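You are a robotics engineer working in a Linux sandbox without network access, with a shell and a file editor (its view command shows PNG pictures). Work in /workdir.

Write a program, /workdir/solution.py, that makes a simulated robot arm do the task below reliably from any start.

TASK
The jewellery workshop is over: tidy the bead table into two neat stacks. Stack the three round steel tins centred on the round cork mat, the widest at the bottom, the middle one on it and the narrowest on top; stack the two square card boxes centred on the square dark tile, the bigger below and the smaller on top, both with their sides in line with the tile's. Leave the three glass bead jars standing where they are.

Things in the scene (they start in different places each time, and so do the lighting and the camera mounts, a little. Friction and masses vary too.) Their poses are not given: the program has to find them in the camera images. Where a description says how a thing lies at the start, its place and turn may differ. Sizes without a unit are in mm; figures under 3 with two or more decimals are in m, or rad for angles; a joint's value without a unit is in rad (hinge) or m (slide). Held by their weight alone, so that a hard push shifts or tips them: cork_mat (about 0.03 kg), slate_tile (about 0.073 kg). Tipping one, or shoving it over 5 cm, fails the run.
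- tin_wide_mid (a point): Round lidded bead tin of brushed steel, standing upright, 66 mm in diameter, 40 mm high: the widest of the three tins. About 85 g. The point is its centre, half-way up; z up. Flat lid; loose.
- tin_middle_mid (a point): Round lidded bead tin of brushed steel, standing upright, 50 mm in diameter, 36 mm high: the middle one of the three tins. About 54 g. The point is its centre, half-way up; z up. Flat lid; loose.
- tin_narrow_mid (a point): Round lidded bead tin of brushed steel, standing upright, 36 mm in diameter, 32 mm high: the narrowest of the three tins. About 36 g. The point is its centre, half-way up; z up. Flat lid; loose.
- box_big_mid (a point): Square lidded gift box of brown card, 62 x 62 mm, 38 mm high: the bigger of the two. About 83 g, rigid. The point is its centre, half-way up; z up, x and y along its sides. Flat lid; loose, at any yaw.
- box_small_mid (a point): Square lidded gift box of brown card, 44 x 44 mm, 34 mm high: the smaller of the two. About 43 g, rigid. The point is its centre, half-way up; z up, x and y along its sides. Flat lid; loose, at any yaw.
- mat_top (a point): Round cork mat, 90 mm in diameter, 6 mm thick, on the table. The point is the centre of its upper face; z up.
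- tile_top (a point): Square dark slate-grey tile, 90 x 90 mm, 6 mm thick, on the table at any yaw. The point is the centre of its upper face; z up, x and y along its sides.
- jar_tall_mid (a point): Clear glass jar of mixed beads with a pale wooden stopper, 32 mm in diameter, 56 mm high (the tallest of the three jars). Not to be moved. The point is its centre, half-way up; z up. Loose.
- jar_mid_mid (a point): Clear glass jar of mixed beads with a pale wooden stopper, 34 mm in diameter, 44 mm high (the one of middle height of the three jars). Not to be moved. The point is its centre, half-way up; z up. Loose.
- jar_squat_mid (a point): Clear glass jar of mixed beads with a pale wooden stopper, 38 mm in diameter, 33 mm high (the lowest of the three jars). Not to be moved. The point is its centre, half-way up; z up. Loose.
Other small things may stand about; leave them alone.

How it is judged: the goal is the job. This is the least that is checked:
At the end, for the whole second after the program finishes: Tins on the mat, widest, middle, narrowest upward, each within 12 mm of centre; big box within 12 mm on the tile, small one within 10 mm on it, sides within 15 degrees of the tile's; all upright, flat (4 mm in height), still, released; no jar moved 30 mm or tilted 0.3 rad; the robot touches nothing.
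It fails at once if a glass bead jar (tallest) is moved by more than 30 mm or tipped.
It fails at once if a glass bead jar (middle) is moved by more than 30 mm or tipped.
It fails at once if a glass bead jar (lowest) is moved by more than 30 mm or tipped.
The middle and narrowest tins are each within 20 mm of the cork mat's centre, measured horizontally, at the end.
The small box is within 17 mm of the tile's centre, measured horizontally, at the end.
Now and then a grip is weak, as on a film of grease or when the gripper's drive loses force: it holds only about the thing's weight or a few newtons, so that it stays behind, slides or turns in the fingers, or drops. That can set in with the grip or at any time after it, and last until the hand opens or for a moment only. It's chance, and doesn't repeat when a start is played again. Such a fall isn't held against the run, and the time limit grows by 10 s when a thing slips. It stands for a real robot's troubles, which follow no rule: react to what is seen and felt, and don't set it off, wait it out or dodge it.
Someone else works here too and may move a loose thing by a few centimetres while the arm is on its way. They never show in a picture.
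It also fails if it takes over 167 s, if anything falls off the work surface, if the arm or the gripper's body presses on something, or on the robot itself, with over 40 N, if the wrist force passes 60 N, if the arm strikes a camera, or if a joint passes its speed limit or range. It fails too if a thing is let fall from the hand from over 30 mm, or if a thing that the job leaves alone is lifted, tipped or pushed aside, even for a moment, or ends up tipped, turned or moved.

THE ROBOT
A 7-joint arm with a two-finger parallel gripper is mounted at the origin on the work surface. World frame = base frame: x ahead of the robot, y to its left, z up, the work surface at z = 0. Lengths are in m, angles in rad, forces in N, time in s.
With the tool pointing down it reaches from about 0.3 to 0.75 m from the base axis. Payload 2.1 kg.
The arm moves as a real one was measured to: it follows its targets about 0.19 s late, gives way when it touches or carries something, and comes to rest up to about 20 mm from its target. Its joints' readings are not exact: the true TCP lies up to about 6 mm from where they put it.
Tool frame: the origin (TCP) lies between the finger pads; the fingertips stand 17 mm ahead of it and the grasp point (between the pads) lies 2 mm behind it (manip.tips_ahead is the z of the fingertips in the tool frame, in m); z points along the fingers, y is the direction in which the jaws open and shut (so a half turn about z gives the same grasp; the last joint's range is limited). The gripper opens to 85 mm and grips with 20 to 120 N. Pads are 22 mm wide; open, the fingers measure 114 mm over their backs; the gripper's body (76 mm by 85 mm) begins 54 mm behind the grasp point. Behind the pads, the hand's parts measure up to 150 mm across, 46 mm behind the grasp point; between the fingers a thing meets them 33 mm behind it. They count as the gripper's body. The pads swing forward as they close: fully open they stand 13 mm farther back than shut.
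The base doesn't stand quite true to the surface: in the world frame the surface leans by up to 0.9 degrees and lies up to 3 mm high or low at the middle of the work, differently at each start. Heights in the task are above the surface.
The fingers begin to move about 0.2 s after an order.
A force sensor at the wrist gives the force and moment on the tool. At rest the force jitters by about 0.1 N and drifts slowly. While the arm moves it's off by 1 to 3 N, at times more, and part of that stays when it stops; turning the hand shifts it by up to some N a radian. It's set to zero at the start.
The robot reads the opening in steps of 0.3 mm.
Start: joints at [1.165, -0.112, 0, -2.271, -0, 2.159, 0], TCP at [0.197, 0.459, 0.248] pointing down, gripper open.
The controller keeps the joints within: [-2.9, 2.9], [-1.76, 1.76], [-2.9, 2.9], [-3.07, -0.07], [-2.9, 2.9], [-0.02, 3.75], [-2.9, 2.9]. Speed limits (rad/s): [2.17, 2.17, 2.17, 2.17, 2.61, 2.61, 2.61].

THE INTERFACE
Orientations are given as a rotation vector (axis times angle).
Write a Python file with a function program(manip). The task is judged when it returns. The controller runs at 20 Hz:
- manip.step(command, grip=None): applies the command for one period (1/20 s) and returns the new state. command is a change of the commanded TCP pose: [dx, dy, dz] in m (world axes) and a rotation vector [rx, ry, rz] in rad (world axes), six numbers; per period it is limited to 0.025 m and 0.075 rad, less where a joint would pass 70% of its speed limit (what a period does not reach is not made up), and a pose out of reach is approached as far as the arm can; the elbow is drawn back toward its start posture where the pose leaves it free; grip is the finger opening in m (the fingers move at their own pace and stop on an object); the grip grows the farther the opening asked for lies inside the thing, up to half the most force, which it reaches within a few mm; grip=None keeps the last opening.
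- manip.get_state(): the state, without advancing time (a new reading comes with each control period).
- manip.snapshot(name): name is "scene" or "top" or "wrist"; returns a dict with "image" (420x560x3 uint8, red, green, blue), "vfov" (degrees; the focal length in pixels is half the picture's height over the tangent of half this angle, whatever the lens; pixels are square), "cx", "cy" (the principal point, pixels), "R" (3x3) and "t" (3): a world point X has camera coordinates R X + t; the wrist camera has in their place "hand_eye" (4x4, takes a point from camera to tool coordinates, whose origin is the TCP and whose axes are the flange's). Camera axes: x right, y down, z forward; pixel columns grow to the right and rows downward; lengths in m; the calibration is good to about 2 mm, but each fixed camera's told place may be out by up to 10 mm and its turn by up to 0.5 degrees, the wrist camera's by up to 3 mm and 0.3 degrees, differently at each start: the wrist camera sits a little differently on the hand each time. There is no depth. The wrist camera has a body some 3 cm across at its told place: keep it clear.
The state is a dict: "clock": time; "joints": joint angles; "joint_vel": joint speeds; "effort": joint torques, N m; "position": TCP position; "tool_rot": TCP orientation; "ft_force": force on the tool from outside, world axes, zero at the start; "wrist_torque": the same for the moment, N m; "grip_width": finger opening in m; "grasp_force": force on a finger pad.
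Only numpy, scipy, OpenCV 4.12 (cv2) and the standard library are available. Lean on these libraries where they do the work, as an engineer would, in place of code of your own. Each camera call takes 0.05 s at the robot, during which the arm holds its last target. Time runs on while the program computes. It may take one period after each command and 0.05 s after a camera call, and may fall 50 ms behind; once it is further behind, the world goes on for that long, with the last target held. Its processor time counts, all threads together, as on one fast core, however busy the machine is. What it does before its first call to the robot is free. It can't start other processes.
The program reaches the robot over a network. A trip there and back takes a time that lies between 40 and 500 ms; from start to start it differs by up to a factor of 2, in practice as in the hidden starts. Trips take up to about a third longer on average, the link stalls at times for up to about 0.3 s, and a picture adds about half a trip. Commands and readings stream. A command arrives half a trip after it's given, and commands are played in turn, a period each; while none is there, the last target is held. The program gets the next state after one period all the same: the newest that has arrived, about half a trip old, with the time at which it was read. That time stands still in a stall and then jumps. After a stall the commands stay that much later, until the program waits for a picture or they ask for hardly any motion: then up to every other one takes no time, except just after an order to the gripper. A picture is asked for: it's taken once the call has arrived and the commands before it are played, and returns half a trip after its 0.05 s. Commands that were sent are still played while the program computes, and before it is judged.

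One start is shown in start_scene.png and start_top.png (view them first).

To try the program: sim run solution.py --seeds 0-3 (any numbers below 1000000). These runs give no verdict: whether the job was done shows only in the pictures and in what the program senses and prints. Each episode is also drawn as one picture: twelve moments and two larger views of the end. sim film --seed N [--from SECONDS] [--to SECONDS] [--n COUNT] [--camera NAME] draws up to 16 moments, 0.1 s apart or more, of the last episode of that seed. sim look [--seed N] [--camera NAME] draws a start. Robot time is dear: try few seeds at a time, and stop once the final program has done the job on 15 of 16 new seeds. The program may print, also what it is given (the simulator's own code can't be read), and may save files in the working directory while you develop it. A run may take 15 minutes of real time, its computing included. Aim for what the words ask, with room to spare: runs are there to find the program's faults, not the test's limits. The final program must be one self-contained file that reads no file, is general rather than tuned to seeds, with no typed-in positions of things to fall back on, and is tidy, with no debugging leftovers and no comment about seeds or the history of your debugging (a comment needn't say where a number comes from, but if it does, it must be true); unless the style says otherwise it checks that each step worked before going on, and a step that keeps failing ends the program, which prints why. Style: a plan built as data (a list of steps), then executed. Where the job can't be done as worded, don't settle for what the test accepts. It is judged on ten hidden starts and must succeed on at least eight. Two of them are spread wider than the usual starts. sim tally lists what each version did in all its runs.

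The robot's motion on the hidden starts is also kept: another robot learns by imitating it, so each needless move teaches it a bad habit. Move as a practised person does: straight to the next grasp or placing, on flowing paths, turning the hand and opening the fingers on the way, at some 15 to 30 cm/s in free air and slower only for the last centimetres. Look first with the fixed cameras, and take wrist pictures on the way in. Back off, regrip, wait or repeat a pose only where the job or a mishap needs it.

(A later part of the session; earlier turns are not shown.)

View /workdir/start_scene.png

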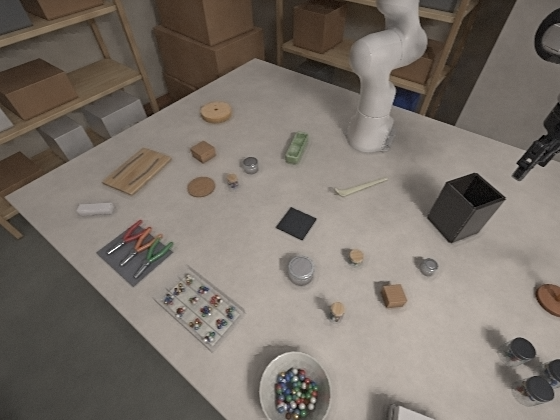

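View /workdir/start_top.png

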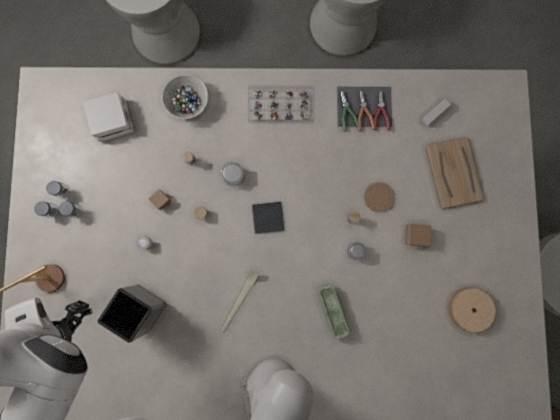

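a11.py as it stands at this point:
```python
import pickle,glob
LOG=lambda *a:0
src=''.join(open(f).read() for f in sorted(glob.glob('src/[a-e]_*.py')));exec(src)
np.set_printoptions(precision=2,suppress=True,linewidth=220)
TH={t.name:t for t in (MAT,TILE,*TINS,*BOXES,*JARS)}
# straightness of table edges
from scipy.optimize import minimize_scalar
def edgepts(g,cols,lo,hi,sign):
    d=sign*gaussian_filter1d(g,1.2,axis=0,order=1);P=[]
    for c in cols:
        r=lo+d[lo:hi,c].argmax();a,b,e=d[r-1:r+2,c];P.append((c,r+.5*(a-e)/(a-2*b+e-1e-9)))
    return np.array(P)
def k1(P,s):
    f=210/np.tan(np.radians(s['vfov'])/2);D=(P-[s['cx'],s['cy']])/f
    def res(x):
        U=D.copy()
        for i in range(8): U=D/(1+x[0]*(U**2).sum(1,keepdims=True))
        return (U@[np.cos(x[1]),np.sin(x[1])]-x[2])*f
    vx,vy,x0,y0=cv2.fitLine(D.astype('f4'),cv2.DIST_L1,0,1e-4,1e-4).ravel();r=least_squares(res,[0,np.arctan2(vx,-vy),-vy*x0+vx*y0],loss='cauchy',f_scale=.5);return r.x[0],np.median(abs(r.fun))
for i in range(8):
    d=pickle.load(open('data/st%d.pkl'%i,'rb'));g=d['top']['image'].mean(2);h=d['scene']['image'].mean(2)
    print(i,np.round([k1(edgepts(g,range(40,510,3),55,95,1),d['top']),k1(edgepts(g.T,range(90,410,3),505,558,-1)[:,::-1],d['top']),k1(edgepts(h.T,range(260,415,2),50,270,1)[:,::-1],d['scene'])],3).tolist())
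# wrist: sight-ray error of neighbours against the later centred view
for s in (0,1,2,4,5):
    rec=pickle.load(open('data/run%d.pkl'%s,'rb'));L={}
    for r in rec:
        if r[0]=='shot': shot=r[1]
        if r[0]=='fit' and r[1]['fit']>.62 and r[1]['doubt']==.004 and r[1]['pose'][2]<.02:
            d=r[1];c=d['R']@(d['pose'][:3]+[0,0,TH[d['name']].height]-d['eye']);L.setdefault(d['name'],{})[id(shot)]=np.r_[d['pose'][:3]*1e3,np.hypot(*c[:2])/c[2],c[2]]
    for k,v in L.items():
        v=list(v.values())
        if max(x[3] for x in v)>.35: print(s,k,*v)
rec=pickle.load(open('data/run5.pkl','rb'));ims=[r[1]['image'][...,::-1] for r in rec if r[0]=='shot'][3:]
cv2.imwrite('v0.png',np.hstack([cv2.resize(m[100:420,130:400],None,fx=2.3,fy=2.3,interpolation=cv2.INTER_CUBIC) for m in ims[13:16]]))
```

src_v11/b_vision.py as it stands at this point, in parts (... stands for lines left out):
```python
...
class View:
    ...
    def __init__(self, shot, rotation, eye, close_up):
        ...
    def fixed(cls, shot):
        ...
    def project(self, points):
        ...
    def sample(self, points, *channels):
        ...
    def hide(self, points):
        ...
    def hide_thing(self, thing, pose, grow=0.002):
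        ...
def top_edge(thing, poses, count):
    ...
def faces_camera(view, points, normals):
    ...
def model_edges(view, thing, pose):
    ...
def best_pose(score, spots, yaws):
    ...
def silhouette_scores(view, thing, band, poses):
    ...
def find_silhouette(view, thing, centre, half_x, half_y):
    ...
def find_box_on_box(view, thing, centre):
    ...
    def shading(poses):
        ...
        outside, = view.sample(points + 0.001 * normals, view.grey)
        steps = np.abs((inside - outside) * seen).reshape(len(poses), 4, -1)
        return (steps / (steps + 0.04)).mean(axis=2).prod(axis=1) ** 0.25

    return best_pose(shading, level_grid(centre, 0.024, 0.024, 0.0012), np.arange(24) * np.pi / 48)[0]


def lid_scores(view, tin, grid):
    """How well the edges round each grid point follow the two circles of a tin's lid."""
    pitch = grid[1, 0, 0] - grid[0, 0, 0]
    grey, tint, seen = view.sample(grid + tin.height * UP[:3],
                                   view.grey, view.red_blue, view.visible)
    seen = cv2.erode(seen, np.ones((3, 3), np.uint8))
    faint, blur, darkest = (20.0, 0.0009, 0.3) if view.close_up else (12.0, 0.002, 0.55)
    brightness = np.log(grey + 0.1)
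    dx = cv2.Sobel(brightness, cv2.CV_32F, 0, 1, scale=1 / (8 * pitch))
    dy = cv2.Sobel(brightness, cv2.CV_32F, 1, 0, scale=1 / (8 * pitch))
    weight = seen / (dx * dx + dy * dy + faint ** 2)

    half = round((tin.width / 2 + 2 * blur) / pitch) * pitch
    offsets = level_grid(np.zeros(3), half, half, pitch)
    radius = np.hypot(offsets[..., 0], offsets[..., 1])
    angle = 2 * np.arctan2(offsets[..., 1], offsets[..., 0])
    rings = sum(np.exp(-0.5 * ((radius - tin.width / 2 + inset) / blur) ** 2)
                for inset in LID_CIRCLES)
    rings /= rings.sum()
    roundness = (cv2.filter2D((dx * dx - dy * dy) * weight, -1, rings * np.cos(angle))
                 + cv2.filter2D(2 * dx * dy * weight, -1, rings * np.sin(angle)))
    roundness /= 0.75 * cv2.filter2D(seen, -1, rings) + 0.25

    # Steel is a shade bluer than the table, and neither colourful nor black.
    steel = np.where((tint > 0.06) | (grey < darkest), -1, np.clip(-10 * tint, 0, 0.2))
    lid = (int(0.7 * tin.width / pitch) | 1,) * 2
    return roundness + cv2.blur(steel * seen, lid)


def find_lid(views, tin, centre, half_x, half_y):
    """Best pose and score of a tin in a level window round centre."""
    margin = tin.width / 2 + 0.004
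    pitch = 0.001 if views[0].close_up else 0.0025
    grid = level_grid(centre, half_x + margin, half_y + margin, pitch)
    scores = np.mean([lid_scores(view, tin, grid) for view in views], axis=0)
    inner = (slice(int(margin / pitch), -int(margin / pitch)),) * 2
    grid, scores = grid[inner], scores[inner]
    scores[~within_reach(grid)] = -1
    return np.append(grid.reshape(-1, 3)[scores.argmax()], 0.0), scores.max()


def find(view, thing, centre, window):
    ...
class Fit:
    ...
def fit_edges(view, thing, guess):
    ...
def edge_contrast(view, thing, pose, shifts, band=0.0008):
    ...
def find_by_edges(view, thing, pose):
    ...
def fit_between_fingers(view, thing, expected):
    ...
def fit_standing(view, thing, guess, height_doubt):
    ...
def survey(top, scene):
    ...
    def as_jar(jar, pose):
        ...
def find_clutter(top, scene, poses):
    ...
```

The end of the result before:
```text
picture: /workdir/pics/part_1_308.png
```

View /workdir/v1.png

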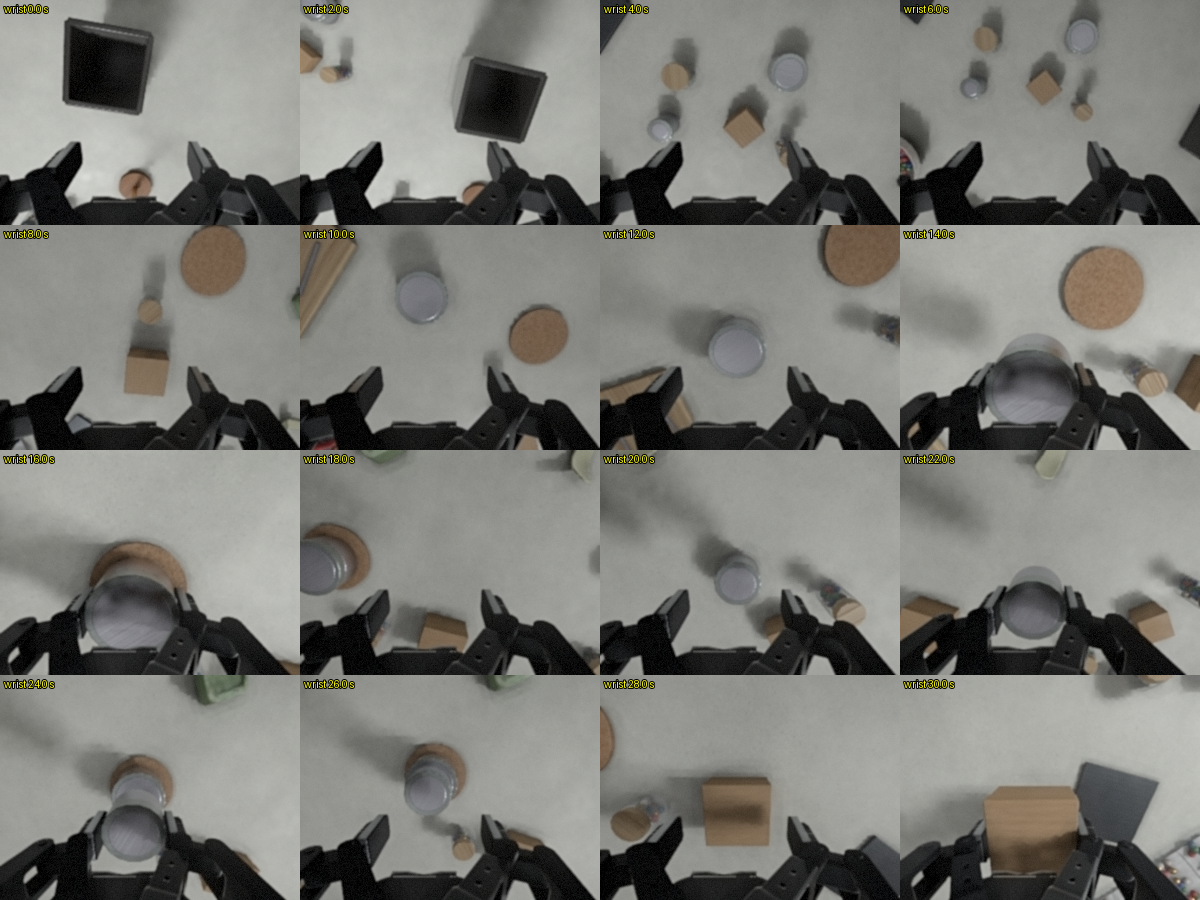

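```bash
cd /workdir; cat grab.py tv.py; ls data | head -60
```

```text
import pickle, time, numpy as np, os
def program(manip):
    d={n:manip.snapshot(n) for n in ("top","scene","wrist")}
    d['state']=manip.get_state()
    d['top2']=manip.snapshot('top')
    key="%08.5f"%abs(d['top']['t'][0]+d['scene']['t'][0])
    pickle.dump(d,open("/workdir/data/s_%s.pkl"%key,"wb"))
    np.set_printoptions(precision=4,suppress=True)
    print("KEY",key)
    for n in ("top","scene","wrist"):
        print(n,{k:v for k,v in d[n].items() if k!='image'})
    print(d['state'],manip.tips_ahead, [a for a in dir(manip) if not a.startswith('_')])
import pickle,time,glob,sys
def LOG(*a): print(*[('%.2f'%x if isinstance(x,(float,__import__('numpy').floating)) else x) for x in a],end=' | ')
exec(open('src/a_head.py').read()+open('src/b_vision.py').read())
cv2.setNumThreads(1)
ims=[]
for i in eval(sys.argv[1]):
    d=pickle.load(open('data/st%d.pkl'%i,'rb')); t0=time.process_time(); print(i,end=' ')
    top,sc=View.fixed(d['top']),View.fixed(d['scene'])
    P=survey(top,sc);cl=find_clutter(top,sc,P);print('t %.2f'%(time.process_time()-t0),'next',['%.2f'%find_lid([top,sc],t,np.array([.5,0,0,0]),.28,.6)[1] for t in TINS],['%.2f'%find_silhouette(top,t,np.array([.5,0,0,0]),.28,.6)[1] for t in (TILE,MAT,*BOXES,JARS[1])],'maxh %.2f'%cl[:,2].max())
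    im=cv2.resize(d['top']['image'][...,::-1],None,fx=2,fy=2,interpolation=cv2.INTER_CUBIC)
    for p in cl: cv2.circle(im,tuple(int(x) for x in top.project(p*[1,1,0])*2+.5),1,(255-int(p[2]*1000),0,int(p[2]*1100)),-1)
    for t,p in P.items():
        uv=top.project(footprint(t,p))*2+.5;cv2.polylines(im,[uv.round().astype('i4')],True,(0,255,0));cv2.putText(im,t.name[:3],tuple(int(x) for x in uv.min(0)),0,.4,(0,0,255))
    ims.append(im[180:680,220:900])
while len(ims)%3: ims.append(ims[0]*0)
cv2.imwrite('v0.png',np.vstack([np.hstack(ims[i:i+3]) for i in range(0,len(ims),3)]))
all.txt
exp1.pkl
log0.txt
log1.txt
log10.txt
log105.txt
log12.txt
log13.txt
log2.txt
log20.txt
log200.txt
log21.txt
log22.txt
log23.txt
log24.txt
log25.txt
log26.txt
log27.txt
log28.txt
log29.txt
log4.txt
log5.txt
log6.txt
log8.txt
run0.pkl
run1.pkl
run10.pkl
run105.pkl
run12.pkl
run13.pkl
run2.pkl
run20.pkl
run200.pkl
run21.pkl
run22.pkl
run23.pkl
run24.pkl
run25.pkl
run26.pkl
run27.pkl
run28.pkl
run29.pkl
run4.pkl
run5.pkl
run6.pkl
run8.pkl
st0.pkl
st1.pkl
st10.pkl
st11.pkl
st12.pkl
st13.pkl
st2.pkl
st3.pkl
st4.pkl
st5.pkl
st6.pkl
st7.pkl
st8.pkl
st9.pkl
```

```bash
cd /workdir; (sim run grab.py --seeds 308; sim run grab.py --seeds 400-423) > /tmp/g.txt; grep -m3 ": ran" /tmp/g.txt; python3 - <<'P'
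import re,os,pickle
for part in re.split(r'(?m)^(?=seed \d+:)',open('/tmp/g.txt').read())[1:]:
    s=re.match(r'seed (\d+)',part).group(1);k=re.search(r'KEY (\S+)',part);os.rename('data/s_%s.pkl'%k.group(1),'data/st%s.pkl'%s)
for s in [*range(20,30),105,200]:
    rec=pickle.load(open('data/run%d.pkl'%s,'rb'));d={}
    for r in rec:
        if r[0]=='shot': d.setdefault(r[2],r[1])
    pickle.dump(d,open('data/st%d.pkl'%s,'wb'))
P
python3 tv.py "[*range(14),*range(20,30),105,200,*range(411,424)]" | sed -E 's/\[\[.*\]\]//; s/slate tile|cork mat|big box|small box|jar//g'; python3 tv.py "[308,*range(400,411)]" | sed -E 's/\[\[.*\]\]//; s/slate tile|cork mat|big box|small box|jar//g'
```

View /workdir/v0.png

```text
seed 308: ran (2.24 s)
seed 400: ran (2.14 s)
seed 401: ran (2.08 s)
0  1.00 |  0.95 |  0.85 |  0.81 |  |  0.83 |  0.84 |  0.82 | lid 0.81 | lid 0.76 | lid 0.72 | nextlid 0.26 | t 0.35 next ['0.76', '0.80', '0.72'] ['0.35', '0.26', '0.38', '0.39', '0.40'] maxh 0.20
1  0.99 |  0.88 |  0.80 |  0.82 |  |  0.85 |  0.80 |  0.76 | lid 0.69 | lid 0.69 | lid 0.60 | nextlid 0.33 | t 0.32 next ['0.69', '0.68', '0.59'] ['0.23', '0.33', '0.43', '0.41', '0.44'] maxh 0.20
2  1.00 |  0.91 |  0.84 |  0.80 |  |  0.93 |  0.88 |  0.81 | lid 0.74 | lid 0.51 | lid 0.43 | nextlid 0.32 | t 0.34 next ['0.75', '0.56', '0.50'] ['0.17', '0.29', '0.43', '0.40', '0.43'] maxh 0.20
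3  1.00 |  0.91 |  0.86 |  0.81 |  |  0.84 |  0.78 |  0.76 | lid 0.76 | lid 0.69 | lid 0.64 | nextlid 0.33 | t 0.32 next ['0.69', '0.76', '0.66'] ['0.24', '0.26', '0.34', '0.33', '0.38'] maxh 0.20
4  1.00 |  0.88 |  0.82 |  0.80 |  |  0.86 |  0.82 |  0.77 | lid 0.77 | lid 0.69 | lid 0.58 | nextlid 0.25 | t 0.29 next ['0.77', '0.68', '0.58'] ['0.20', '0.31', '0.40', '0.42', '0.45'] maxh 0.20
5  1.00 |  0.89 |  0.80 |  0.84 |  |  0.89 |  0.74 |  0.76 | lid 0.69 | lid 0.66 | lid 0.61 | nextlid 0.38 | t 0.30 next ['0.69', '0.67', '0.60'] ['0.20', '0.32', '0.40', '0.39', '0.42'] maxh 0.20
6  0.99 |  0.92 |  0.80 |  0.78 |  |  0.92 |  0.80 |  0.72 | lid 0.65 | lid 0.59 | lid 0.50 | nextlid 0.27 | t 0.30 next ['0.65', '0.59', '0.50'] ['0.00', '0.30', '0.41', '0.42', '0.43'] maxh 0.20
7  1.00 |  0.89 |  0.83 |  0.79 |  |  0.86 |  0.85 |  0.67 | lid 0.81 | lid 0.79 | lid 0.67 | nextlid 0.32 | t 0.31 next ['0.81', '0.78', '0.66'] ['0.25', '0.27', '0.42', '0.40', '0.44'] maxh 0.20
8  1.00 |  0.90 |  0.83 |  0.77 |  |  0.91 |  0.78 |  0.76 | lid 0.74 | lid 0.64 | lid 0.60 | nextlid 0.27 | t 0.28 next ['0.74', '0.63', '0.60'] ['0.28', '0.26', '0.40', '0.38', '0.40'] maxh 0.20
9  1.00 |  0.93 |  0.83 |  0.81 |  |  0.86 |  0.76 |  0.76 | lid 0.70 | lid 0.69 | lid 0.66 | nextlid 0.35 | t 0.29 next ['0.70', '0.69', '0.66'] ['0.34', '0.28', '0.38', '0.39', '0.41'] maxh 0.20
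10  0.99 |  0.90 |  0.80 |  0.82 |  |  0.85 |  0.81 |  0.67 | lid 0.73 | lid 0.70 | lid 0.66 | nextlid 0.29 | t 0.29 next ['0.72', '0.70', '0.66'] ['0.26', '0.27', '0.42', '0.42', '0.45'] maxh 0.20
11  1.00 |  0.92 |  0.84 |  0.79 |  |  0.87 |  0.88 |  0.80 | lid 0.62 | lid 0.58 | lid 0.53 | nextlid 0.28 | t 0.27 next ['0.57', '0.54', '0.61'] ['0.14', '0.33', '0.38', '0.35', '0.38'] maxh 0.20
12  1.00 |  0.90 |  0.82 |  0.83 |  |  0.90 |  0.69 |  0.70 | lid 0.66 | lid 0.58 | lid 0.55 | nextlid 0.34 | t 0.29 next ['0.67', '0.59', '0.56'] ['0.26', '0.33', '0.41', '0.41', '0.43'] maxh 0.20
13  1.00 |  0.93 |  0.82 |  0.83 |  |  0.87 |  0.75 |  0.76 | lid 0.69 | lid 0.64 | lid 0.54 | nextlid 0.30 | t 0.28 next ['0.69', '0.63', '0.54'] ['0.13', '0.29', '0.43', '0.42', '0.43'] maxh 0.20
20  0.84 |  0.92 |  0.83 |  0.79 |  |  0.89 |  0.78 |  0.72 | lid 0.64 | lid 0.63 | lid 0.57 | nextlid 0.25 | t 0.29 next ['0.64', '0.64', '0.57'] ['0.27', '0.26', '0.31', '0.38', '0.40'] maxh 0.20
21  1.00 |  0.93 |  0.90 |  0.88 |  |  0.89 |  0.79 |  0.81 | lid 0.78 | lid 0.59 | lid 0.47 | nextlid 0.28 | t 0.30 next ['0.48', '0.78', '0.61'] ['0.25', '0.28', '0.42', '0.43', '0.43'] maxh 0.20
22  1.00 |  0.93 |  0.83 |  0.79 |  |  0.89 |  0.69 |  0.69 | lid 0.63 | lid 0.61 | lid 0.58 | nextlid 0.28 | t 0.29 next ['0.63', '0.62', '0.58'] ['0.27', '0.27', '0.44', '0.44', '0.45'] maxh 0.20
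23  1.00 |  0.92 |  0.83 |  0.78 |  |  0.88 |  0.77 |  0.78 | lid 0.85 | lid 0.78 | lid 0.61 | nextlid 0.32 | t 0.30 next ['0.86', '0.78', '0.69'] ['0.34', '0.25', '0.40', '0.39', '0.39'] maxh 0.20
24  1.00 |  0.89 |  0.81 |  0.75 |  |  0.85 |  0.76 |  0.73 | lid 0.79 | lid 0.74 | lid 0.71 | nextlid 0.27 | t 0.30 next ['0.72', '0.73', '0.80'] ['0.09', '0.32', '0.38', '0.38', '0.40'] maxh 0.20
25  0.94 |  0.90 |  0.80 |  0.78 |  |  0.83 |  0.73 |  0.75 | lid 0.68 | lid 0.63 | lid 0.58 | nextlid 0.24 | t 0.29 next ['0.68', '0.63', '0.59'] ['0.23', '0.31', '0.37', '0.39', '0.41'] maxh 0.20
26  0.98 |  0.88 |  0.75 |  0.77 |  |  0.89 |  0.76 |  0.69 | lid 0.80 | lid 0.67 | lid 0.61 | nextlid 0.33 | t 0.29 next ['0.80', '0.66', '0.67'] ['0.27', '0.32', '0.42', '0.43', '0.43'] maxh 0.20
27  0.99 |  0.89 |  0.76 |  0.79 |  |  0.85 |  0.89 |  0.76 | lid 0.62 | lid 0.61 | lid 0.56 | nextlid 0.34 | t 0.28 next ['0.61', '0.63', '0.57'] ['0.26', '0.30', '0.25', '0.39', '0.42'] maxh 0.20
28  0.99 |  0.92 |  0.87 |  0.81 |  |  0.81 |  0.72 |  0.73 | lid 0.66 | lid 0.62 | lid 0.61 | nextlid 0.34 | t 0.30 next ['0.62', '0.66', '0.64'] ['0.28', '0.27', '0.38', '0.37', '0.39'] maxh 0.20
29  1.00 |  0.87 |  0.89 |  0.77 |  |  0.86 |  0.79 |  0.70 | lid 0.64 | lid 0.59 | lid 0.58 | nextlid 0.31 | t 0.30 next ['0.58', '0.59', '0.63'] ['0.25', '0.29', '0.42', '0.42', '0.44'] maxh 0.20
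105  0.93 |  0.90 |  0.82 |  0.82 |  |  0.91 |  0.78 |  0.76 | lid 0.79 | lid 0.61 | lid 0.54 | nextlid 0.27 | t 0.31 next ['0.61', '0.79', '0.62'] ['0.35', '0.31', '0.40', '0.41', '0.42'] maxh 0.20
200  0.99 |  0.88 |  0.81 |  0.83 |  |  0.88 |  0.79 |  0.74 | lid 0.86 | lid 0.75 | lid 0.70 | nextlid 0.32 | t 0.27 next ['0.86', '0.74', '0.70'] ['0.27', '0.29', '0.44', '0.43', '0.44'] maxh 0.20
411  0.99 |  0.91 |  0.84 |  0.81 |  |  0.92 |  0.84 |  0.77 | lid 0.59 | lid 0.58 | lid 0.54 | nextlid 0.30 | t 0.30 next ['0.58', '0.59', '0.54'] ['0.25', '0.33', '0.41', '0.40', '0.46'] maxh 0.20
412  1.00 |  0.91 |  0.83 |  0.75 |  |  0.86 |  0.73 |  0.73 | lid 0.79 | lid 0.70 | lid 0.67 | nextlid 0.34 | t 0.31 next ['0.80', '0.70', '0.67'] ['0.15', '0.28', '0.40', '0.42', '0.45'] maxh 0.20
413  1.00 |  0.91 |  0.85 |  0.76 |  |  0.88 |  0.78 |  0.71 | lid 0.64 | lid 0.58 | lid 0.54 | nextlid 0.28 | t 0.30 next ['0.64', '0.58', '0.54'] ['0.13', '0.28', '0.37', '0.35', '0.39'] maxh 0.20
414  0.98 |  0.90 |  0.80 |  0.77 |  |  0.89 |  0.82 |  0.77 | lid 0.79 | lid 0.77 | lid 0.74 | nextlid 0.31 | t 0.30 next ['0.78', '0.80', '0.73'] ['0.34', '0.25', '0.41', '0.41', '0.42'] maxh 0.20
415  0.96 |  0.92 |  0.78 |  0.77 |  |  0.86 |  0.79 |  0.70 | lid 0.68 | lid 0.56 | lid 0.56 | nextlid 0.33 | t 0.28 next ['0.56', '0.68', '0.56'] ['0.18', '0.28', '0.38', '0.39', '0.42'] maxh 0.20
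416  1.00 |  0.91 |  0.89 |  0.86 |  |  0.93 |  0.79 |  0.72 | lid 0.79 | lid 0.71 | lid 0.64 | nextlid 0.34 | t 0.28 next ['0.80', '0.71', '0.65'] ['0.28', '0.27', '0.41', '0.41', '0.43'] maxh 0.20
417  0.94 |  0.92 |  0.83 |  0.79 |  |  0.87 |  0.77 |  0.75 | lid 0.82 | lid 0.74 | lid 0.71 | nextlid 0.35 | t 0.28 next ['0.82', '0.70', '0.74'] ['0.17', '0.26', '0.39', '0.40', '0.42'] maxh 0.20
418  1.00 |  0.92 |  0.83 |  0.76 |  |  0.89 |  0.83 |  0.74 | lid 0.78 | lid 0.73 | lid 0.66 | nextlid 0.34 | t 0.27 next ['0.73', '0.66', '0.77'] ['0.31', '0.29', '0.40', '0.40', '0.42'] maxh 0.20
419  0.99 |  0.93 |  0.81 |  0.81 |  |  0.85 |  0.78 |  0.71 | lid 0.81 | lid 0.76 | lid 0.68 | nextlid 0.38 | t 0.27 next ['0.80', '0.75', '0.68'] ['0.26', '0.27', '0.39', '0.38', '0.40'] maxh 0.20
420  1.00 |  0.93 |  0.84 |  0.80 |  |  0.94 |  0.83 |  0.73 | lid 0.77 | lid 0.70 | lid 0.70 | nextlid 0.30 | t 0.27 next ['0.76', '0.70', '0.69'] ['0.25', '0.25', '0.40', '0.41', '0.41'] maxh 0.20
421  1.00 |  0.91 |  0.81 |  0.76 |  |  0.83 |  0.74 |  0.71 | lid 0.64 | lid 0.59 | lid 0.57 | nextlid 0.33 | t 0.27 next ['0.59', '0.64', '0.57'] ['0.12', '0.31', '0.37', '0.37', '0.40'] maxh 0.20
422  1.00 |  0.92 |  0.82 |  0.88 |  |  0.77 |  0.75 |  0.67 | lid 0.60 | lid 0.59 | lid 0.59 | nextlid 0.27 | t 0.27 next ['0.59', '0.60', '0.61'] ['0.27', '0.33', '0.40', '0.37', '0.38'] maxh 0.20
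423  0.93 |  0.88 |  0.80 |  0.83 |  |  0.86 |  0.82 |  0.68 | lid 0.78 | lid 0.73 | lid 0.63 | nextlid 0.28 | t 0.27 next ['0.73', '0.64', '0.78'] ['0.26', '0.28', '0.39', '0.41', '0.43'] maxh 0.20
308  1.00 |  0.90 |  0.84 |  0.86 |  |  0.90 |  0.79 |  0.78 | lid 0.62 | lid 0.61 | lid 0.32 | nextlid 0.30 | t 0.27 next ['0.50', '0.62', '0.60'] ['0.24', '0.32', '0.40', '0.38', '0.42'] maxh 0.20
400  0.97 |  0.95 |  0.88 |  0.83 |  |  0.94 |  0.84 |  0.76 | lid 0.79 | lid 0.70 | lid 0.66 | nextlid 0.24 | t 0.25 next ['0.70', '0.78', '0.66'] ['0.28', '0.29', '0.42', '0.40', '0.45'] maxh 0.20
401  0.99 |  0.88 |  0.82 |  0.81 |  |  0.90 |  0.78 |  0.71 | lid 0.62 | lid 0.57 | lid 0.47 | nextlid 0.27 | t 0.25 next ['0.63', '0.48', '0.56'] ['0.09', '0.29', '0.41', '0.41', '0.43'] maxh 0.20
402  0.99 |  0.92 |  0.80 |  0.82 |  |  0.92 |  0.89 |  0.71 | lid 0.68 | lid 0.66 | lid 0.52 | nextlid 0.36 | t 0.25 next ['0.68', '0.67', '0.53'] ['0.27', '0.31', '0.40', '0.39', '0.40'] maxh 0.20
403  0.97 |  0.88 |  0.84 |  0.81 |  |  0.91 |  0.81 |  0.74 | lid 0.67 | lid 0.62 | lid 0.58 | nextlid 0.28 | t 0.25 next ['0.62', '0.67', '0.58'] ['0.26', '0.30', '0.42', '0.40', '0.42'] maxh 0.20
404  1.00 |  0.88 |  0.80 |  0.84 |  |  0.88 |  0.75 |  0.70 | lid 0.82 | lid 0.79 | lid 0.64 | nextlid 0.30 | t 0.28 next ['0.82', '0.77', '0.70'] ['0.24', '0.31', '0.40', '0.40', '0.41'] maxh 0.20
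405  0.99 |  0.94 |  0.82 |  0.81 |  |  0.84 |  0.79 |  0.79 | lid 0.67 | lid 0.57 | lid 0.41 | nextlid 0.32 | t 0.26 next ['0.68', '0.58', '0.48'] ['0.28', '0.26', '0.42', '0.41', '0.44'] maxh 0.20
406  1.00 |  0.93 |  0.85 |  0.81 |  |  0.90 |  0.74 |  0.61 | lid 0.87 | lid 0.84 | lid 0.75 | nextlid 0.33 | t 0.27 next ['0.87', '0.85', '0.76'] ['0.22', '0.27', '0.43', '0.43', '0.45'] maxh 0.20
407  1.00 |  0.91 |  0.87 |  0.82 |  |  0.89 |  0.87 |  0.78 | lid 0.72 | lid 0.72 | lid 0.69 | nextlid 0.26 | t 0.28 next ['0.72', '0.68', '0.73'] ['0.18', '0.29', '0.27', '0.42', '0.43'] maxh 0.20
408  1.00 |  0.90 |  0.82 |  0.80 |  |  0.91 |  0.81 |  0.73 | lid 0.66 | lid 0.64 | lid 0.60 | nextlid 0.31 | t 0.28 next ['0.66', '0.63', '0.60'] ['0.25', '0.29', '0.41', '0.39', '0.41'] maxh 0.20
409  1.00 |  0.89 |  0.83 |  0.83 |  |  0.85 |  0.80 |  0.74 | lid 0.78 | lid 0.74 | lid 0.63 | nextlid 0.32 | t 0.30 next ['0.74', '0.78', '0.67'] ['0.20', '0.31', '0.43', '0.41', '0.44'] maxh 0.20
410  0.99 |  0.92 |  0.78 |  0.85 |  |  0.87 |  0.72 |  0.68 | lid 0.81 | lid 0.79 | lid 0.57 | nextlid 0.31 | t 0.32 next ['0.79', '0.80', '0.72'] ['0.23', '0.30', '0.40', '0.41', '0.44'] maxh 0.20
```

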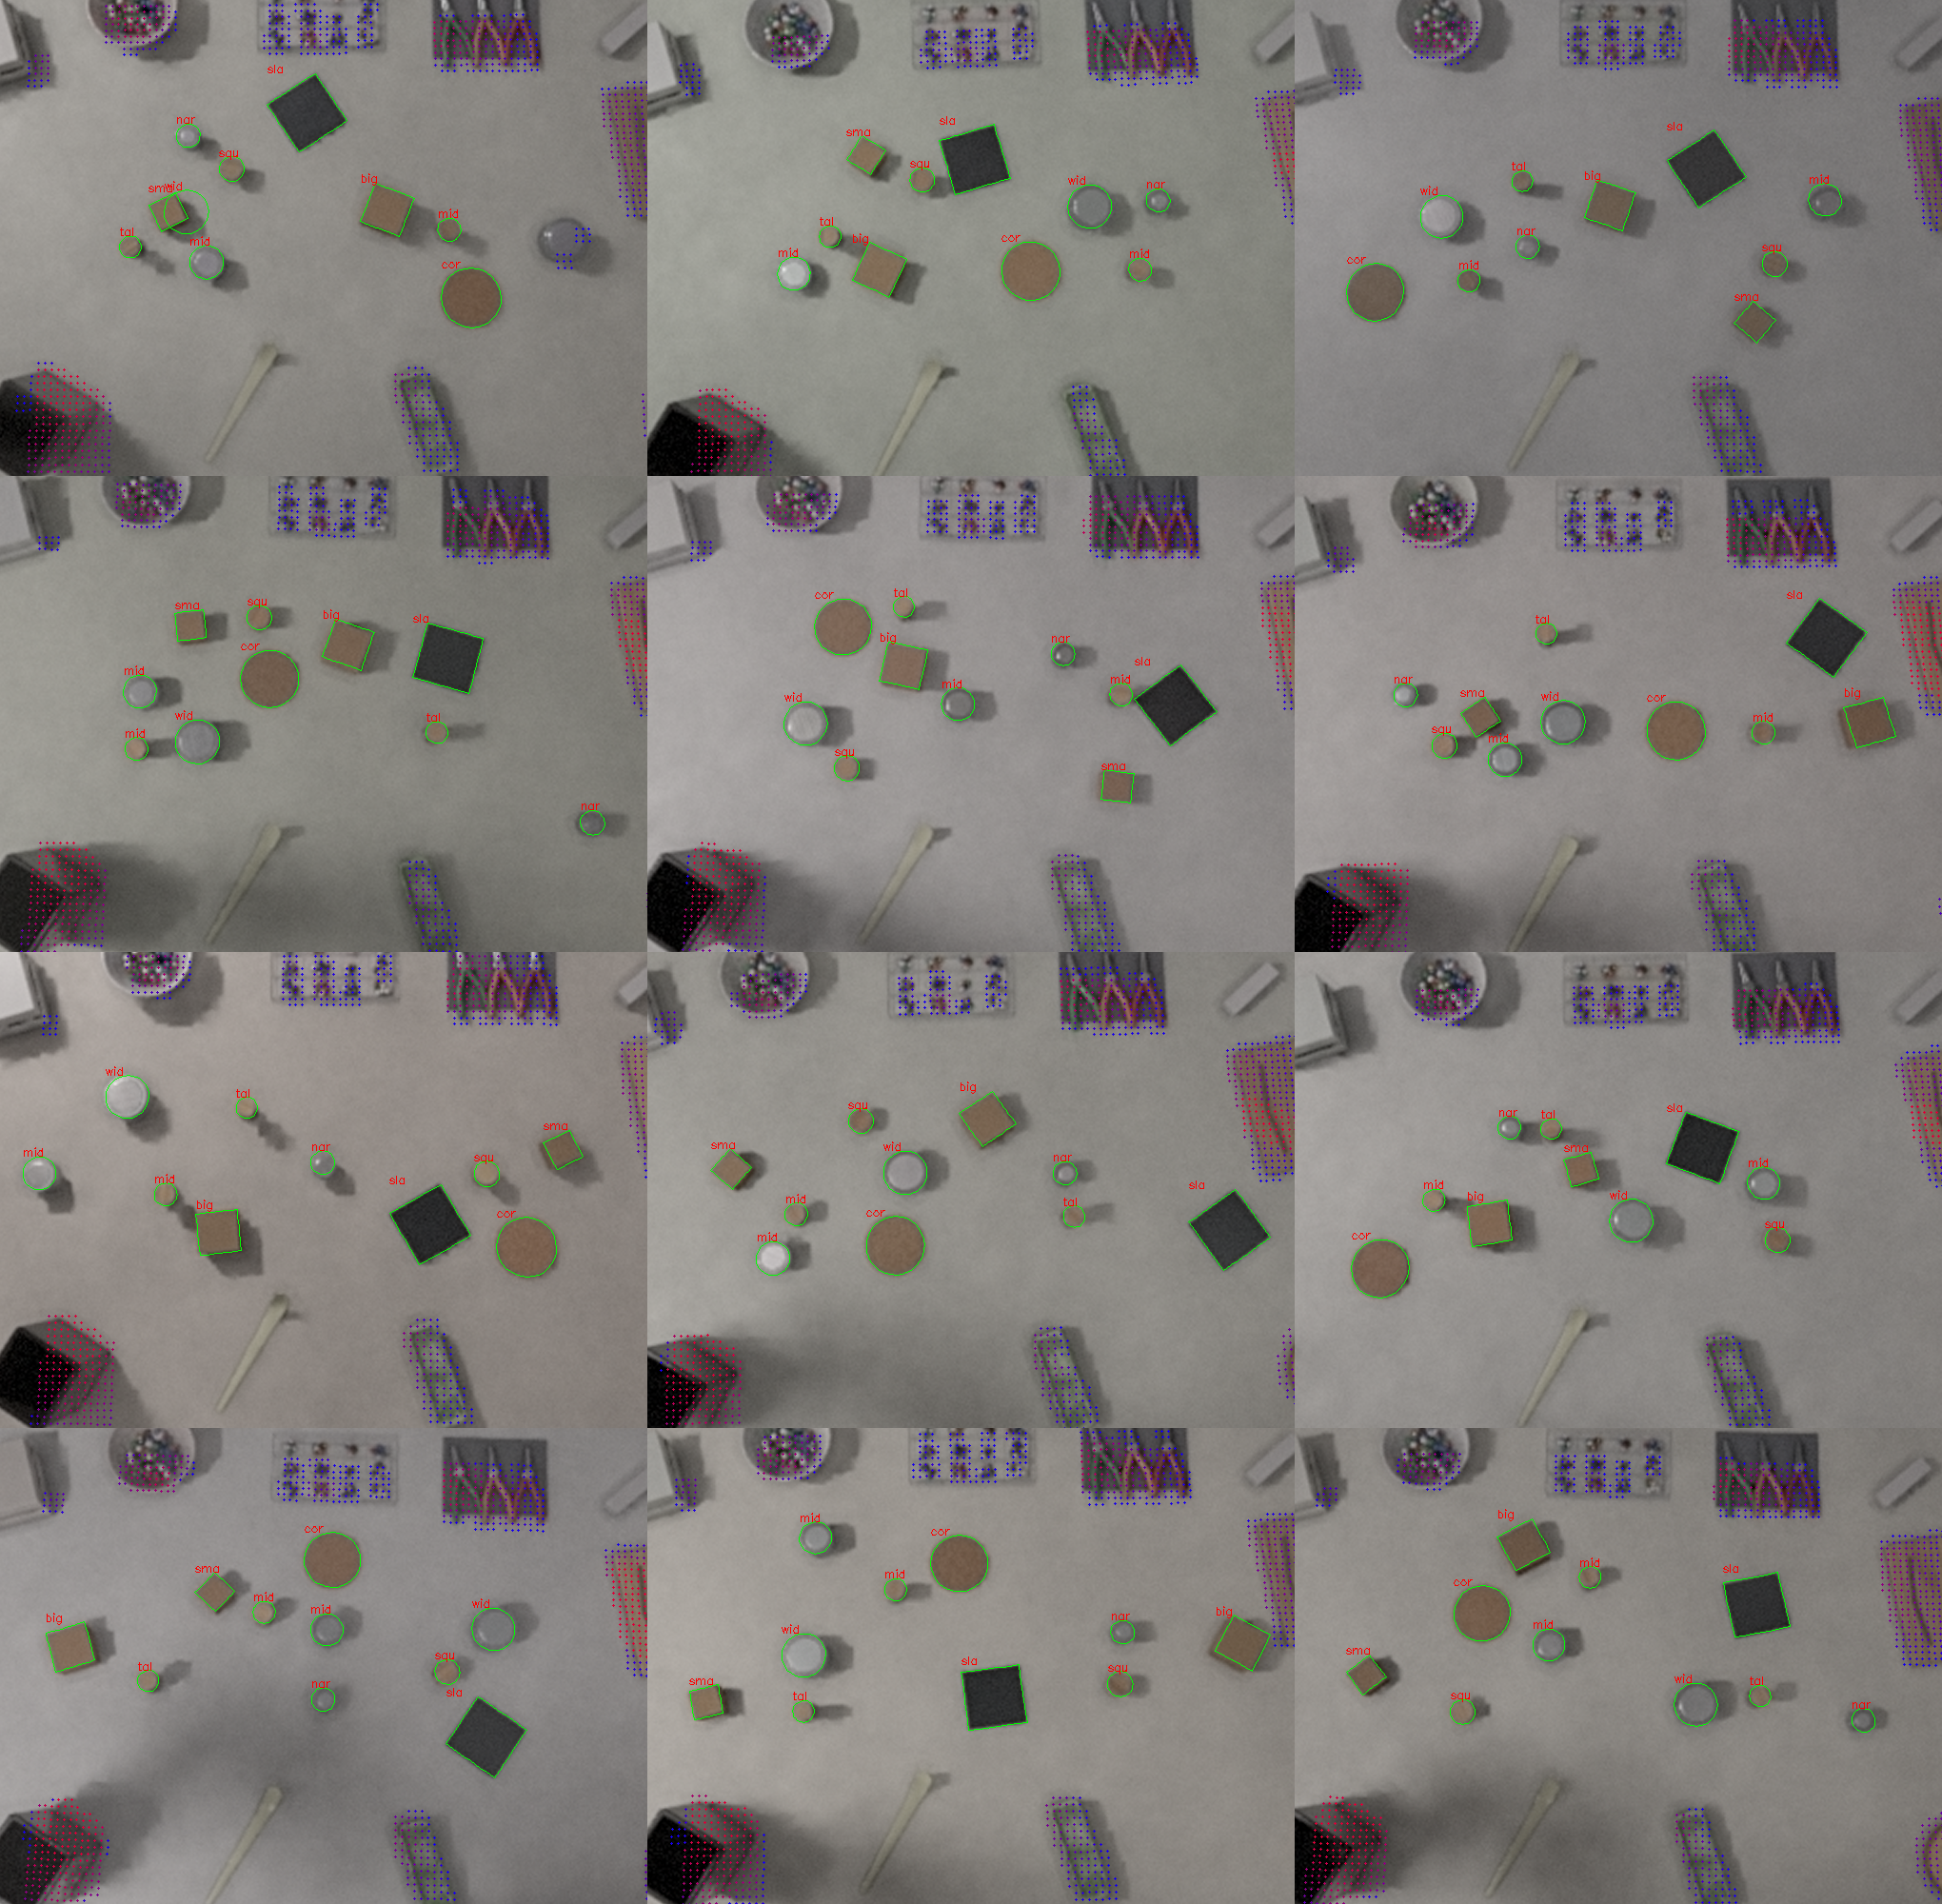

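```bash
cd /workdir; cat > lid.py <<'P'
import pickle,glob,sys,re
def LOG(*a): pass
src=open('src/a_head.py').read()+open('src/b_vision.py').read();exec(src)
cv2.setNumThreads(1)
fn=src[src.index('def lid_scores'):src.index('def find_lid')].replace('def lid_scores','def parts').replace('return roundness + cv2.blur(steel * seen, lid)','return roundness,cv2.blur(np.minimum(steel,0)*seen,lid),cv2.blur(np.maximum(steel,0)*seen,lid),cv2.blur(np.clip(-tint,-.03,.06)*seen,lid)');exec(fn)
out={}
for f in sorted(glob.glob('data/st*.pkl')):
    i=int(re.search(r'\d+',f).group());d=pickle.load(open(f,'rb'));top,sc=View.fixed(d['top']),View.fixed(d['scene']);P=survey(top,sc)
    grid=level_grid(np.array([.5,0,0,0]),.32,.64,.0025)
    A=np.float32([[parts(v,t,grid) for v in (top,sc)] for t in TINS])
    if i==308:
        s=A[0,:,:3].sum((0,1));s[(grid[...,1]>-.33)|(grid[...,1]<-.45)|(abs(grid[...,0]-.45)>.08)]=-9;P[TINS[0]]=np.append(grid.reshape(-1,3)[s.argmax()],0);print(P[TINS[0]],A[0].reshape(2,4,-1)[...,s.argmax()])
    out[i]=(A,{t.name:(p,t.width) for t,p in P.items()})
def ev(wt,wb,wr,excl):
    R=[]
    for i,(A,P) in out.items():
        S=((A[:,:,0]+A[:,:,1]+wb*A[:,:,2]+wr*A[:,:,3])*np.array([wt,1-wt])[:,None,None]).sum(1);S[:,~within_reach(grid)]=-1
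        if excl:
            for n,(p,w) in P.items():
                if 'tin' not in n:
                    dd=distance(grid,p)
                    for k,t in enumerate(TINS): S[k,dd<(w+t.width)/2-.005]=-1
        tr=[S[k][distance(grid,P[t.name][0])<.008].max() for k,t in enumerate(TINS)]
        for t in TINS: S[:,distance(grid,P[t.name][0])<.042]=-1
        R.append((min(tr)/S.max(),i,min(tr),S.max()))
    R.sort();print(wt,wb,wr,excl,['%d %.2f/%.2f'%r[1:] for r in R[:5]],'med %.2f'%np.median([r[0] for r in R]))
for a in [(.5,1,0,0),(.5,1,0,1),(.5,0,6,1),(.5,0,10,1),(.5,0,15,1),(.65,0,10,1),(.35,0,10,1),(.5,0,25,1)]: ev(*a)
P
python3 lid.py
```

```text
[ 0.505 -0.335  0.     0.   ] [[-0.07459816  0.          0.06996919  0.00792221]
 [ 0.41325903 -0.00277008  0.19792652  0.04135986]]
0.5 1 0 0 ['308 0.30/0.32', '405 0.39/0.32', '402 0.44/0.36', '2 0.43/0.32', '5 0.61/0.38'] med 1.93
0.5 1 0 1 ['402 0.44/0.36', '308 0.30/0.25', '2 0.43/0.32', '405 0.39/0.24', '27 0.56/0.34'] med 2.01
0.5 0 6 1 ['308 0.32/0.34', '2 0.38/0.30', '402 0.47/0.32', '12 0.49/0.30', '27 0.57/0.34'] med 2.07
0.5 0 10 1 ['308 0.42/0.49', '2 0.45/0.41', '415 0.56/0.44', '410 0.71/0.55', '105 0.54/0.42'] med 1.76
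0.5 0 15 1 ['308 0.54/0.68', '2 0.53/0.59', '415 0.61/0.65', '401 0.52/0.53', '105 0.60/0.60'] med 1.47
0.65 0 10 1 ['308 0.29/0.64', '415 0.55/0.40', '2 0.47/0.33', '410 0.77/0.54', '401 0.50/0.31'] med 2.01
0.35 0 10 1 ['2 0.46/0.49', '105 0.52/0.50', '401 0.47/0.44', '21 0.53/0.47', '415 0.57/0.49'] med 1.44
0.5 0 25 1 ['415 0.71/1.07', '401 0.60/0.87', '403 0.65/0.91', '2 0.69/0.94', '105 0.73/0.96'] med 1.19
```

```bash
cd /workdir; cat > l2.py <<'P'
import pickle
def LOG(*a):
    if isinstance(a[0],list): print(a)
exec(open('src/a_head.py').read()+open('src/b_vision.py').read())
rows=[]
for i,t,p in((308,0,[.505,-.335]),(405,2,None),(402,2,None),(2,None,None)):
    d=pickle.load(open('data/st%d.pkl'%i,'rb'));top,sc=View.fixed(d['top']),View.fixed(d['scene']);P=survey(top,sc)
    if p is None: t=int(np.argmin([find_lid([top,sc],T,P[T],.005,.005)[1] for T in TINS]))
    T=TINS[t];p=np.r_[p,0,0] if p else P[T];r=[]
    for v,n in((top,'top'),(sc,'scene')):
        q,s=find_lid([v],T,p,.035,.035);print(i,T.name,n,((q-p)*1e3).round(),round(s,2))
        c=v.project(p[:3]+[0,0,.03]);k=7;M=np.array([[k,0,210-c[0]*k],[0,k,210-c[1]*k]]);im=cv2.warpAffine(d[n]['image'][...,::-1],M,(420,420),flags=cv2.INTER_CUBIC)
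        for pp,col in((p,(0,0,255)),(q,(0,255,0))):
            for u in v.project(footprint(T,pp)): cv2.circle(im,tuple(int(x) for x in M@[*u,1]),1,col,-1)
        r.append(im)
    rows.append(np.vstack(r))
cv2.imwrite('v0.png',np.hstack(rows))
P
python3 l2.py
```

View /workdir/v0.png

```text
([[-10.0, -3.0], [-15.0, -8.0], [-11.0, -6.0], [-10.0, -1.0]],)
308 wide tin top [-34. -37.   0.   0.] 0.6
308 wide tin scene [-2.  1.  0.  0.] 0.62
([[-2.0, -14.0], [-2.0, -15.0], [-3.0, -14.0], [-2.0, -16.0]],)
405 narrow tin top [-24. -22.   0.   0.] 0.4
405 narrow tin scene [13. 13.  0.  0.] 0.56
([[-2.0, 21.0], [-4.0, 16.0], [-2.0, 16.0], [-2.0, 15.0]],)
402 narrow tin top [-2.  8.  0.  0.] 0.63
402 narrow tin scene [ -7. -12.   0.   0.] 0.59
([[10.0, -5.0], [6.0, -12.0], [14.0, -3.0], [12.0, -8.0]],)
2 narrow tin top [-7. -2.  0.  0.] 0.58
2 narrow tin scene [21. 33.  0.  0.] 0.58
```

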